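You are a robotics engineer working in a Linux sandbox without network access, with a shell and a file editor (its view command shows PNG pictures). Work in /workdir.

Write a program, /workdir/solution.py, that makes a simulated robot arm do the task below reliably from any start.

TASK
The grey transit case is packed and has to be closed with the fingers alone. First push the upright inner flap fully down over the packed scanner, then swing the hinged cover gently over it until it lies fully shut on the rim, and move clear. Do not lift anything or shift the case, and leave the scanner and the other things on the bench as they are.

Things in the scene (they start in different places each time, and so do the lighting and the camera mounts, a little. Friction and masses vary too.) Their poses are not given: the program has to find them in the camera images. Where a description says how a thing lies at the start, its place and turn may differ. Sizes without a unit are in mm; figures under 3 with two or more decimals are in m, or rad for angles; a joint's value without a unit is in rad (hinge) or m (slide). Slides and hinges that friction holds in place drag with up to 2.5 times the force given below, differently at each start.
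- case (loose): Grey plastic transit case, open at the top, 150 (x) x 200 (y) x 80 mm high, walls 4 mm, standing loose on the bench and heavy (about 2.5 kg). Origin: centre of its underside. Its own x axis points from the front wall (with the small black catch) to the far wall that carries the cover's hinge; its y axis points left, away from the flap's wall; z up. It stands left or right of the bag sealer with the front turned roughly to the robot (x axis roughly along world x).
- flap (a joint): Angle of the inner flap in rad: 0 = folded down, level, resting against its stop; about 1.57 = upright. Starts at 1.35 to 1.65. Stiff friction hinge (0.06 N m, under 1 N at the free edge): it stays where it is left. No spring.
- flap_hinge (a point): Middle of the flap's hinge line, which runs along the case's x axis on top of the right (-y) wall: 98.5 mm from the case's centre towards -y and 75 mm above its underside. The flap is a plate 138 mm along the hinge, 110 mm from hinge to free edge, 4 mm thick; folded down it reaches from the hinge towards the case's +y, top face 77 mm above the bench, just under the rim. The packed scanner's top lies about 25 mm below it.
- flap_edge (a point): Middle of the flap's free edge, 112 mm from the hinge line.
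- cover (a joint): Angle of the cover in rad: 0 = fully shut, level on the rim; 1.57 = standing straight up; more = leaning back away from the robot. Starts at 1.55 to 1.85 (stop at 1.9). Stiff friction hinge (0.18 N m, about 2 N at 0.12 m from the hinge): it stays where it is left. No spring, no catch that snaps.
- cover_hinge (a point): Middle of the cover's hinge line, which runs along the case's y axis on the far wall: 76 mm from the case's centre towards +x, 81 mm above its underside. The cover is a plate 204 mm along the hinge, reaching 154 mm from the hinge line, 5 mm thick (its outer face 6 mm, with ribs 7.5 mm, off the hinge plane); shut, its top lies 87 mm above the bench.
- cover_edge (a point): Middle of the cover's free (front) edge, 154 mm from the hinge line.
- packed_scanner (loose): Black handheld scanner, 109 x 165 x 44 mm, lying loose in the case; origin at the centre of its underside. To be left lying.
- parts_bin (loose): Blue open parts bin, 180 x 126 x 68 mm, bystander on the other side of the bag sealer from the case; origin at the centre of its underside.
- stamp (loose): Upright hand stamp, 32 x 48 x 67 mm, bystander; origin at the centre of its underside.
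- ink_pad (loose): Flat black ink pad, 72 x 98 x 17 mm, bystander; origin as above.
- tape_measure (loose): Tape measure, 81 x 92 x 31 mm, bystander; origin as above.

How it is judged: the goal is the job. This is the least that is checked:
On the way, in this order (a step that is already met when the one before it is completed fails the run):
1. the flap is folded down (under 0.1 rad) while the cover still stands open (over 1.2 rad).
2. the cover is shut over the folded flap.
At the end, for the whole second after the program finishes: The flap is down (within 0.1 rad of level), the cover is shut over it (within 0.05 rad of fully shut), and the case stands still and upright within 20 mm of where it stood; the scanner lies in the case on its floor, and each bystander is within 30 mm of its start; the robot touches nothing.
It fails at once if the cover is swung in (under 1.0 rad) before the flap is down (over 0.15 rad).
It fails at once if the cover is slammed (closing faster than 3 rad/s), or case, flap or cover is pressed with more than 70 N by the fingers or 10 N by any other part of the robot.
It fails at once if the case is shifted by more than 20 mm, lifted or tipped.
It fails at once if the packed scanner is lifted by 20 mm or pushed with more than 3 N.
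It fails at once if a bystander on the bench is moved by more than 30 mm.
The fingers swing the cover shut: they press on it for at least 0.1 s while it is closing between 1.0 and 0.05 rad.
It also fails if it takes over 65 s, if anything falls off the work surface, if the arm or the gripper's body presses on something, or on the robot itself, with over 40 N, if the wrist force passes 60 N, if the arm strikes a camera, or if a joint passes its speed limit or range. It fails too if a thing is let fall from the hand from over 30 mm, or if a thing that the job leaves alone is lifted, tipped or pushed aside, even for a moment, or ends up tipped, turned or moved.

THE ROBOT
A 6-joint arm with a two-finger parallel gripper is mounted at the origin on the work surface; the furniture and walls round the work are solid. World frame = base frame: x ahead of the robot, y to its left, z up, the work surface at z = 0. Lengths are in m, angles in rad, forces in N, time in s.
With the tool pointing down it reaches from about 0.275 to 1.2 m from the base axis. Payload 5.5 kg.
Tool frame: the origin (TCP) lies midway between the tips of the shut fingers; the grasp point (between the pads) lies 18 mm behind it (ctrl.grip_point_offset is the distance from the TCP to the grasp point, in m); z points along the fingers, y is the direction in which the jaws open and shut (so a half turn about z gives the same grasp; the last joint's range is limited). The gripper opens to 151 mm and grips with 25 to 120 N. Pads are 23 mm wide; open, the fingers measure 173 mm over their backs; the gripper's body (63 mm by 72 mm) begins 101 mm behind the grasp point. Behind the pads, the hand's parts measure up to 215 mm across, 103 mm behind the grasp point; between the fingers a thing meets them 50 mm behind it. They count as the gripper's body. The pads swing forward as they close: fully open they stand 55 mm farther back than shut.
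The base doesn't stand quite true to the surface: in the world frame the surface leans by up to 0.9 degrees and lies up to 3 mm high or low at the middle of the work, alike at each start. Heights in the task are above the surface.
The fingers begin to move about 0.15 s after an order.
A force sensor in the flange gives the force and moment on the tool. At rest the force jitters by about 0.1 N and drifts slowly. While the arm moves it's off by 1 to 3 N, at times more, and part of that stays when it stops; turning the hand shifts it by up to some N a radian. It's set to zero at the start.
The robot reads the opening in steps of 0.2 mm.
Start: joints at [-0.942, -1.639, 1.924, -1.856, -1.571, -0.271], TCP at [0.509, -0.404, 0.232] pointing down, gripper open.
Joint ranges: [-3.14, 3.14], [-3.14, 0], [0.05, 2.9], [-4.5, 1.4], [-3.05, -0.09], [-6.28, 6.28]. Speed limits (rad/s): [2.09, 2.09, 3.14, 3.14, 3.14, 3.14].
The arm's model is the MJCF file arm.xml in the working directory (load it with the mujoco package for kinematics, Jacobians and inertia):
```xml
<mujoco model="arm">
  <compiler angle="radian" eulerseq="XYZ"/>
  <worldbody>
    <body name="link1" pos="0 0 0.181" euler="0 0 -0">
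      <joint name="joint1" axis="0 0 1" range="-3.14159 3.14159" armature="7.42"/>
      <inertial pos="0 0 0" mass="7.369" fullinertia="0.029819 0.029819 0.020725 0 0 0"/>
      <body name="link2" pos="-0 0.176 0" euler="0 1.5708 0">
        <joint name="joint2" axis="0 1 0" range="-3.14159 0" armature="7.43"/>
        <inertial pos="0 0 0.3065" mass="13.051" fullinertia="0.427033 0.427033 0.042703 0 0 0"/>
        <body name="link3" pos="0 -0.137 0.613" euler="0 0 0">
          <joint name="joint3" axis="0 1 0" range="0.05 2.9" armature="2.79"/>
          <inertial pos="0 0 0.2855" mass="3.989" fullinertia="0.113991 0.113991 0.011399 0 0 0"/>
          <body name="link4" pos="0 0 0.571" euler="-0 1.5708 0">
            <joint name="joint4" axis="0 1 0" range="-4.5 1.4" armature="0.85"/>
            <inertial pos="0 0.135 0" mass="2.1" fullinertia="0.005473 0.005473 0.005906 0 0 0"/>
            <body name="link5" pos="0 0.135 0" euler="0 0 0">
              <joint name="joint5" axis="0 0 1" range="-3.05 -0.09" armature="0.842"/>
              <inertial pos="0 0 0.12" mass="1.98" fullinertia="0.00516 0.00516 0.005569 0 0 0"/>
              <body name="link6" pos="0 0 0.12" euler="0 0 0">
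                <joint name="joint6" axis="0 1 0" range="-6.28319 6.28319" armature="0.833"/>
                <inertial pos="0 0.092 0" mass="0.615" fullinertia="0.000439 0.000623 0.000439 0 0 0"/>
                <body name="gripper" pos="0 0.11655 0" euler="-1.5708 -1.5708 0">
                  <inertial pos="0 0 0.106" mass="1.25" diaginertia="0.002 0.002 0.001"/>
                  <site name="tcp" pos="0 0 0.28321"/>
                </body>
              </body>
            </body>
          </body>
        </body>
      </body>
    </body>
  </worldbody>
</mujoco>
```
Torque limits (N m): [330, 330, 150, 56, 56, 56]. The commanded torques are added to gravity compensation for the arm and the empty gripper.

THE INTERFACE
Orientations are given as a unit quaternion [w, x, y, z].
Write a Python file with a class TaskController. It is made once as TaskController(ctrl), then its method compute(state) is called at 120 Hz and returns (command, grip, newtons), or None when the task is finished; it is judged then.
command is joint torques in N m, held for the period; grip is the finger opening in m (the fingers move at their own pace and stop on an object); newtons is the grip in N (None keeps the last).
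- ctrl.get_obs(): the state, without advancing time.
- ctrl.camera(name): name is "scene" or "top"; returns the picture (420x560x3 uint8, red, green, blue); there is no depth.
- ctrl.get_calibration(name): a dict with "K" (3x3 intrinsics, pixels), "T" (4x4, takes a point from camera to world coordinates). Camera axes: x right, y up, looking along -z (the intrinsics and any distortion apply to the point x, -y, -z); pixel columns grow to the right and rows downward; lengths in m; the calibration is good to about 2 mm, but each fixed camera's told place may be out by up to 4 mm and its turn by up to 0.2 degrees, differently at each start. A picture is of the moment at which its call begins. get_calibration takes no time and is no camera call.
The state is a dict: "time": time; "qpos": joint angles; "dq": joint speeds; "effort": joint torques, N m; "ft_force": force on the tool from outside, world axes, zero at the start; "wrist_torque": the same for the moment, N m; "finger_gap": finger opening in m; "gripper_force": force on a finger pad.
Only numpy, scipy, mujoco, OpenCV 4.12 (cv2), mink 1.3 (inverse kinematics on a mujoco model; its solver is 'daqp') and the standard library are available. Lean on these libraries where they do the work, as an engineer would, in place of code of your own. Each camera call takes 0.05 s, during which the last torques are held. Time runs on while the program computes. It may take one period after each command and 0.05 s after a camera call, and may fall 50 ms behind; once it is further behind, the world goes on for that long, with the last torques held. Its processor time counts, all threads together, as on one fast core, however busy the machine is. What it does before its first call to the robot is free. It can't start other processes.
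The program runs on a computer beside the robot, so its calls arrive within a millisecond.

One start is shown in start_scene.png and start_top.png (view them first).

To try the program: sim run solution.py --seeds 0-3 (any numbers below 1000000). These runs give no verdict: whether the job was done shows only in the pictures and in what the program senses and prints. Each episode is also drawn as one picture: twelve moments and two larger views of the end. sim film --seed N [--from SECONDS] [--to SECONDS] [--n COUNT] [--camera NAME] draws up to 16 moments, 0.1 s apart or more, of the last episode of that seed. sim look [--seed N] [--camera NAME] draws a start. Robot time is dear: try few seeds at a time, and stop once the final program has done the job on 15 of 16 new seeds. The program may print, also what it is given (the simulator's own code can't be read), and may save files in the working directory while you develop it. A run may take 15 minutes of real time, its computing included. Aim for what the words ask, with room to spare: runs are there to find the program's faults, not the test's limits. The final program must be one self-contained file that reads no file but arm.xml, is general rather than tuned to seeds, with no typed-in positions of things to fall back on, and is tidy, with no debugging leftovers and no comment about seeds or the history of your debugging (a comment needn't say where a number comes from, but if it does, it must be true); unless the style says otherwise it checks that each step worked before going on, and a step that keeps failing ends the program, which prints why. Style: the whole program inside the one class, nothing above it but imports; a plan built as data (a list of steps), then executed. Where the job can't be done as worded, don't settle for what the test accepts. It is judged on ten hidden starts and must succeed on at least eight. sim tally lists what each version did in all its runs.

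```bash
cd /workdir; ls -la; cat arm.xml | head -5; sim --help; nproc
```

View /workdir/start_scene.png

View /workdir/start_top.png

```text
total 644
drwxr-xr-x  3 agent agent   4096 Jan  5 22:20 .
drwxr-xr-x 23 root  root    4096 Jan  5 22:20 ..
-rw-r--r--  1 agent agent   1917 Jan  1  1970 arm.xml
drwxr-xr-x  2 agent agent   4096 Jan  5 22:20 pics
-rw-r--r--  1 agent agent 298106 Jan  1  1970 start_scene.png
-rw-r--r--  1 agent agent 340379 Jan  1  1970 start_top.png
<mujoco model="arm">
  <compiler angle="radian" eulerseq="XYZ"/>
  <worldbody>
    <body name="link1" pos="0 0 0.181" euler="0 0 -0">
      <joint name="joint1" axis="0 0 1" range="-3.14159 3.14159" armature="7.42"/>
usage: sim [-h] {run,look,film,tally} ...

positional arguments:
  {run,look,film,tally}

options:
  -h, --help            show this help message and exit
4
```

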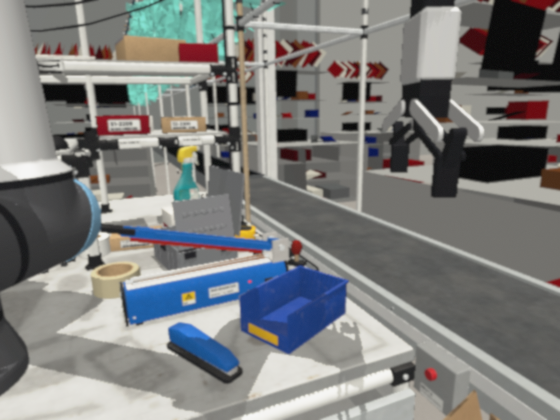

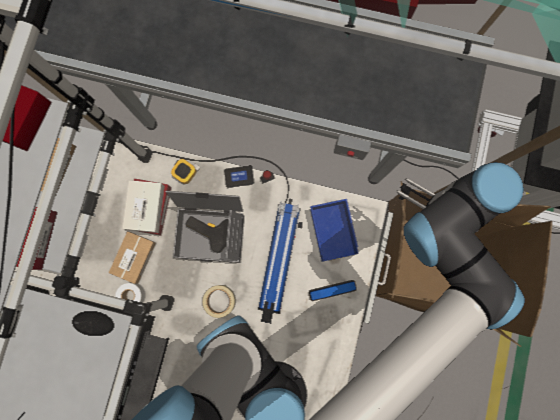

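```bash
cd /workdir; for c in run look film tally; do sim $c --help; done; for s in 1 2 3; do sim look --seed $s; done; ls pics
```

```text
usage: sim run [-h] [--seeds SEEDS] [--film] program

positional arguments:
  program

options:
  -h, --help     show this help message and exit
  --seeds SEEDS
  --film
usage: sim look [-h] [--seed SEED] [--camera CAMERA]

options:
  -h, --help       show this help message and exit
  --seed SEED
  --camera CAMERA
usage: sim film [-h] [--seed SEED] [--from START] [--to STOP] [--n N]
                [--camera CAMERA]

options:
  -h, --help       show this help message and exit
  --seed SEED
  --from START
  --to STOP
  --n N
  --camera CAMERA
usage: sim tally [-h] [program]

positional arguments:
  program

options:
  -h, --help  show this help message and exit
picture: /workdir/pics/look_1.png
picture: /workdir/pics/look_2.png
picture: /workdir/pics/look_3.png
look_1.png
look_2.png
look_3.png
```

View /workdir/pics/look_1.png

View /workdir/pics/look_2.png

View /workdir/pics/look_3.png

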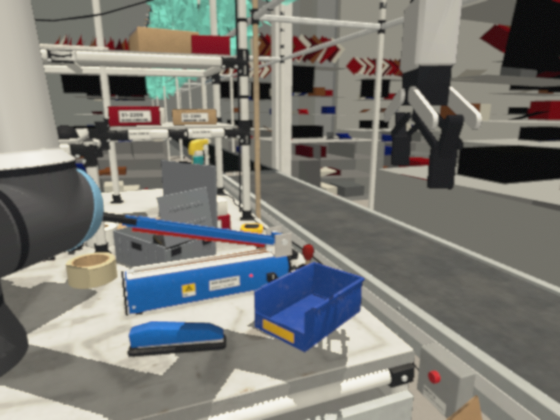

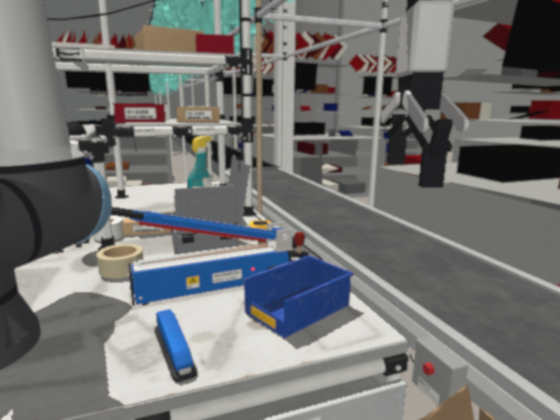

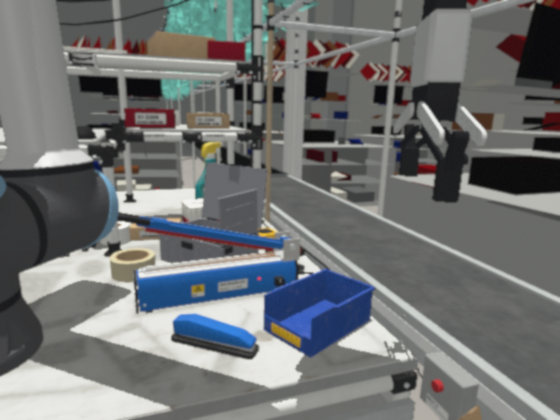

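```bash
cd /workdir; mkdir -p data; cat > cap.py <<'E'
import numpy as np, pickle, os, time
class TaskController:
    def __init__(s, ctrl): s.c=ctrl
    def compute(s, st):
        d={n:(s.c.camera(n), s.c.get_calibration(n)) for n in ('top','scene')}
        d['top2']=s.c.camera('top')
        d['st']=st
        k='%.6f'%d['top'][1]['T'][0][3]
        pickle.dump(d,open('data/c_%s.pkl'%k,'wb'))
        print('KEY',k, [a for a in dir(s.c) if a[0]!='_'])
        return None
E
time sim run cap.py --seeds 0-11 | tee cap.log; ls data pics
```

```text
seed 0: ran (1.45 s)
  peaks (forces smoothed over 0.04 s; joint_speed as a share of its limit): {'wrist_N': 0.5, 'joint_speed': 0.0}
  printed:
    KEY 0.382691 ['IKError', 'camera', 'get_calibration', 'get_obs', 'grip_point_offset']
seed 1: ran (1.45 s)
  peaks (forces smoothed over 0.04 s; joint_speed as a share of its limit): {'wrist_N': 0.5, 'joint_speed': 0.0}
  printed:
    KEY 0.384922 ['IKError', 'camera', 'get_calibration', 'get_obs', 'grip_point_offset']
seed 2: ran (1.45 s)
  peaks (forces smoothed over 0.04 s; joint_speed as a share of its limit): {'wrist_N': 0.5, 'joint_speed': 0.0}
  printed:
    KEY 0.369613 ['IKError', 'camera', 'get_calibration', 'get_obs', 'grip_point_offset']
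seed 3: ran (1.45 s)
  peaks (forces smoothed over 0.04 s; joint_speed as a share of its limit): {'wrist_N': 0.5, 'joint_speed': 0.0}
  printed:
    KEY 0.385066 ['IKError', 'camera', 'get_calibration', 'get_obs', 'grip_point_offset']
seed 4: ran (1.45 s)
  peaks (forces smoothed over 0.04 s; joint_speed as a share of its limit): {'wrist_N': 0.5, 'joint_speed': 0.0}
  printed:
    KEY 0.386686 ['IKError', 'camera', 'get_calibration', 'get_obs', 'grip_point_offset']
seed 5: ran (1.45 s)
  peaks (forces smoothed over 0.04 s; joint_speed as a share of its limit): {'wrist_N': 0.5, 'joint_speed': 0.0}
  printed:
    KEY 0.360667 ['IKError', 'camera', 'get_calibration', 'get_obs', 'grip_point_offset']
seed 6: ran (1.45 s)
  peaks (forces smoothed over 0.04 s; joint_speed as a share of its limit): {'wrist_N': 0.5, 'joint_speed': 0.0}
  printed:
    KEY 0.369328 ['IKError', 'camera', 'get_calibration', 'get_obs', 'grip_point_offset']
seed 7: ran (1.45 s)
  peaks (forces smoothed over 0.04 s; joint_speed as a share of its limit): {'wrist_N': 0.5, 'joint_speed': 0.0}
  printed:
    KEY 0.386721 ['IKError', 'camera', 'get_calibration', 'get_obs', 'grip_point_offset']
seed 8: ran (1.45 s)
  peaks (forces smoothed over 0.04 s; joint_speed as a share of its limit): {'wrist_N': 0.5, 'joint_speed': 0.0}
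  printed:
    KEY 0.359518 ['IKError', 'camera', 'get_calibration', 'get_obs', 'grip_point_offset']
seed 9: ran (1.45 s)
  peaks (forces smoothed over 0.04 s; joint_speed as a share of its limit): {'wrist_N': 0.5, 'joint_speed': 0.0}
  printed:
    KEY 0.356977 ['IKError', 'camera', 'get_calibration', 'get_obs', 'grip_point_offset']
seed 10: ran (1.45 s)
  peaks (forces smoothed over 0.04 s; joint_speed as a share of its limit): {'wrist_N': 0.5, 'joint_speed': 0.0}
  printed:
    KEY 0.373147 ['IKError', 'camera', 'get_calibration', 'get_obs', 'grip_point_offset']
seed 11: ran (1.45 s)
  peaks (forces smoothed over 0.04 s; joint_speed as a share of its limit): {'wrist_N': 0.5, 'joint_speed': 0.0}
  printed:
    KEY 0.362484 ['IKError', 'camera', 'get_calibration', 'get_obs', 'grip_point_offset']
12 run
data:
c_0.356977.pkl
c_0.359518.pkl
c_0.360667.pkl
c_0.362484.pkl
c_0.369328.pkl
c_0.369613.pkl
c_0.373147.pkl
c_0.382691.pkl
c_0.384922.pkl
c_0.385066.pkl
c_0.386686.pkl
c_0.386721.pkl

pics:
look_1.png
look_2.png
look_3.png

real	0m14.031s
user	0m0.027s
sys	0m0.004s
```

```bash
cd /workdir; i=0; for k in $(grep KEY cap.log | awk '{print $2}'); do mv data/c_$k.pkl data/s$i.pkl; i=$((i+1)); done
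cat > v.py <<'E'
import pickle,cv2,numpy as np
np.set_printoptions(precision=4,suppress=True)
D=[pickle.load(open(f'data/s{i}.pkl','rb')) for i in range(12)]
print(D[0]['top'][1],D[0]['scene'][1],D[0]['st'], (D[0]['top'][0].astype(float)-D[0]['top2']).std())
t=[cv2.resize(d['top'][0][120:350,90:400,::-1],None,fx=1.6,fy=1.6,interpolation=cv2.INTER_CUBIC) for d in D]
cv2.imwrite('pics/a.png',np.vstack([np.hstack(t[i:i+3]) for i in range(0,12,3)]))
E
python3 v.py
```

View /workdir/pics/a.png

```text
{'K': array([[463.5719,   0.    , 275.1171],
       [  0.    , 463.5719, 208.5013],
       [  0.    ,   0.    ,   1.    ]]), 'T': array([[ 0.0041,  0.9896, -0.1441,  0.3827],
       [-1.    ,  0.0043,  0.001 , -0.005 ],
       [ 0.0016,  0.1441,  0.9896,  1.4528],
       [ 0.    ,  0.    ,  0.    ,  1.    ]])} {'K': array([[390.6137,   0.    , 277.2532],
       [  0.    , 390.6137, 210.3855],
       [  0.    ,   0.    ,   1.    ]]), 'T': array([[ 0.8212,  0.1691, -0.545 ,  0.0918],
       [-0.5695,  0.1834, -0.8012, -0.7069],
       [-0.0355,  0.9684,  0.2469,  0.3587],
       [ 0.    ,  0.    ,  0.    ,  1.    ]])} {'time': 0.0, 'qpos': array([-0.942 , -1.6383,  1.9252, -1.856 , -1.5708, -0.271 ]), 'dq': array([ 0.0005, -0.0003, -0.001 , -0.0004, -0.0008, -0.    ]), 'effort': array([  0.0957, -39.9931, -47.2294,  -4.5934,   0.0043,   0.0225]), 'ft_force': array([0., 0., 0.]), 'wrist_torque': array([-0.    , -0.0006,  0.0003]), 'gripper_force': 0.0, 'finger_gap': 0.15085199999999999} 1.1081476850443033
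```

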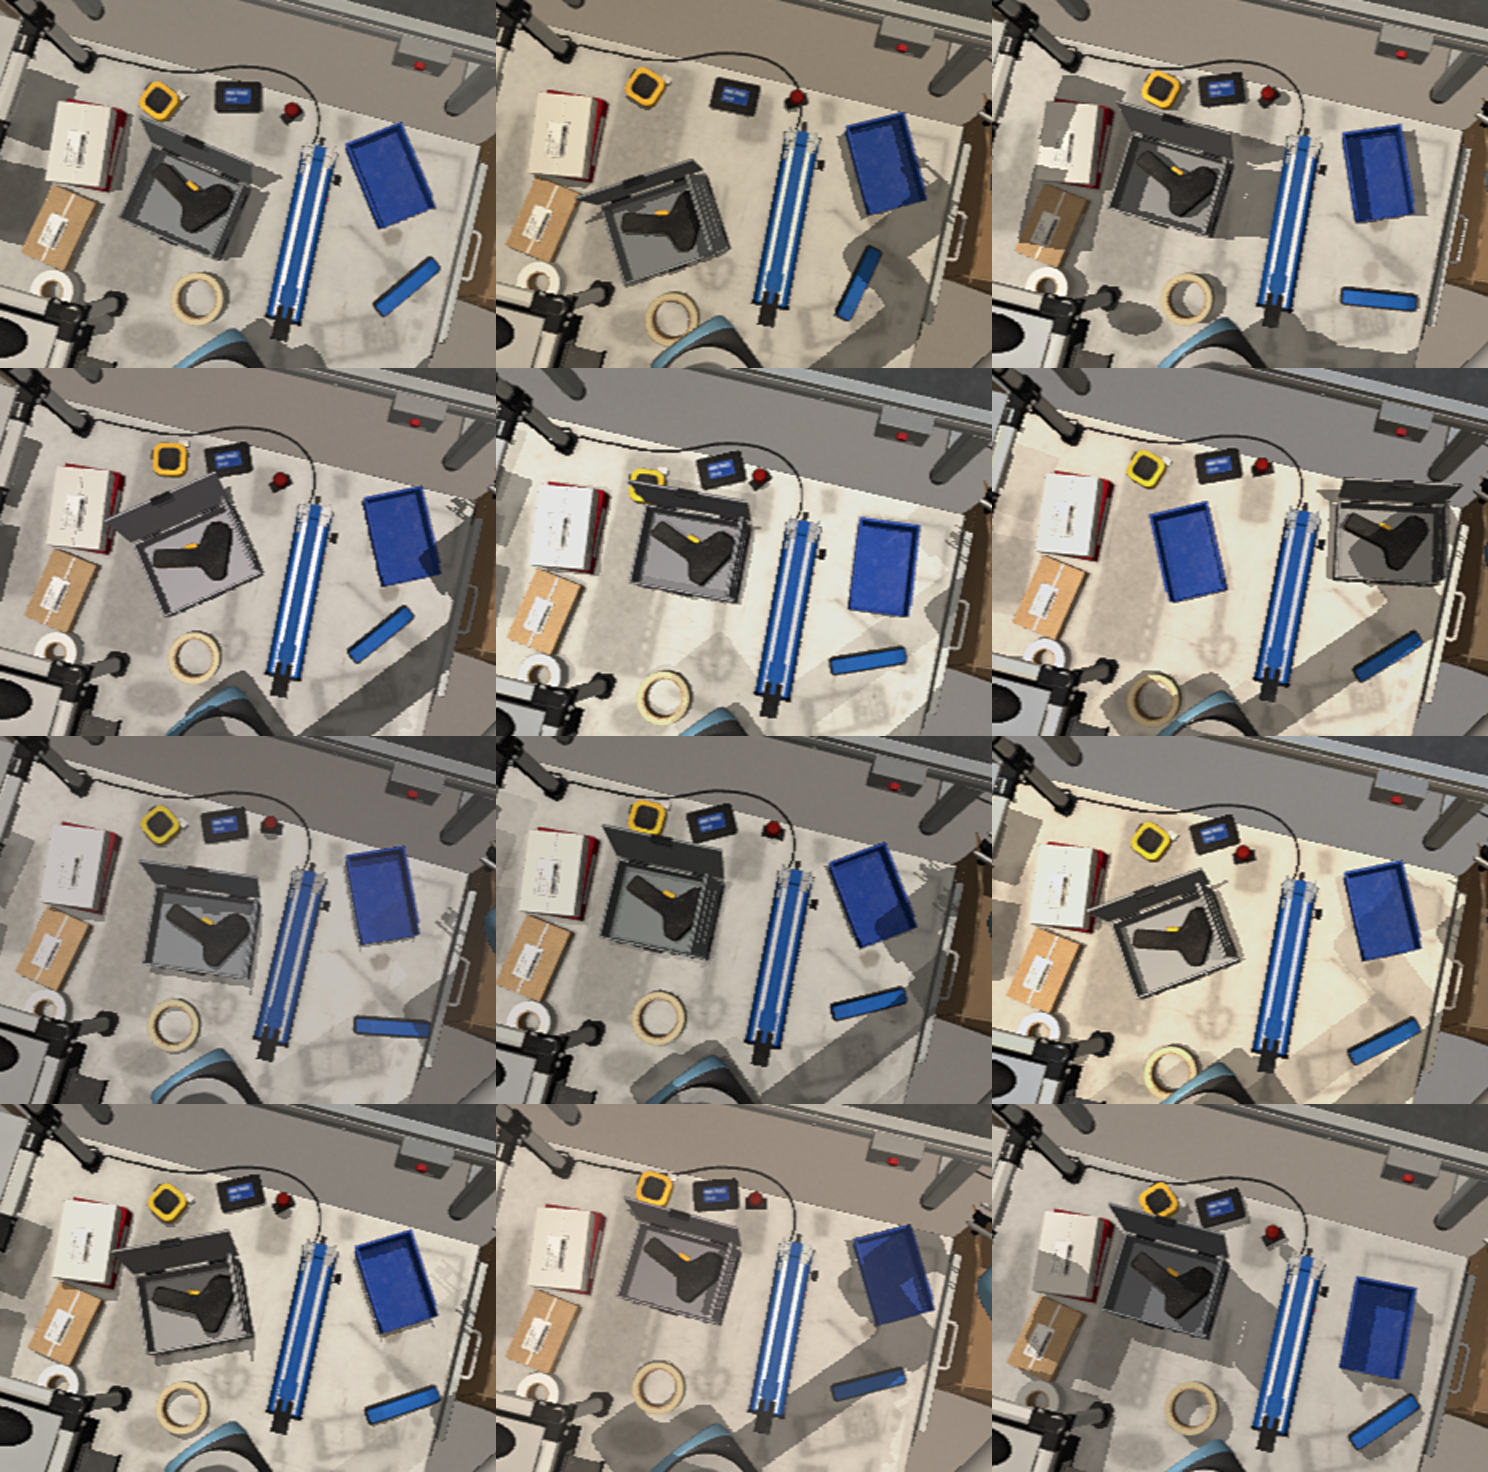

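```bash
cd /workdir; cat > v.py <<'E'
import pickle,cv2,numpy as np
D=[pickle.load(open(f'data/s{i}.pkl','rb')) for i in range(12)]
def z(im,x,y,w,f): return cv2.resize(im[y:y+w,x:x+w,::-1],(480,480),interpolation=cv2.INTER_CUBIC)
r=[np.hstack([z(D[i]['top'][0],x,175 if x<200 else 160,120,4) for i,x in ((0,150),(3,145),(5,280))]),
np.hstack([z(D[i]['scene'][0],x,y,w,4) for i,x,y,w in ((0,130,150,140),(3,140,150,140),(5,200,150,220))]),
np.hstack([z(D[i]['top'][0],x,y,120,4) for i,x,y in ((1,130,195),(7,135,165),(11,140,165))])]
cv2.imwrite('pics/a.png',np.vstack(r))
cv2.imwrite('pics/b.png',cv2.resize(np.vstack([D[5]['top'][0],D[5]['scene'][0]])[...,::-1],None,fx=2,fy=2,interpolation=cv2.INTER_CUBIC))
E
python3 v.py
```

View /workdir/pics/a.png

View /workdir/pics/b.png

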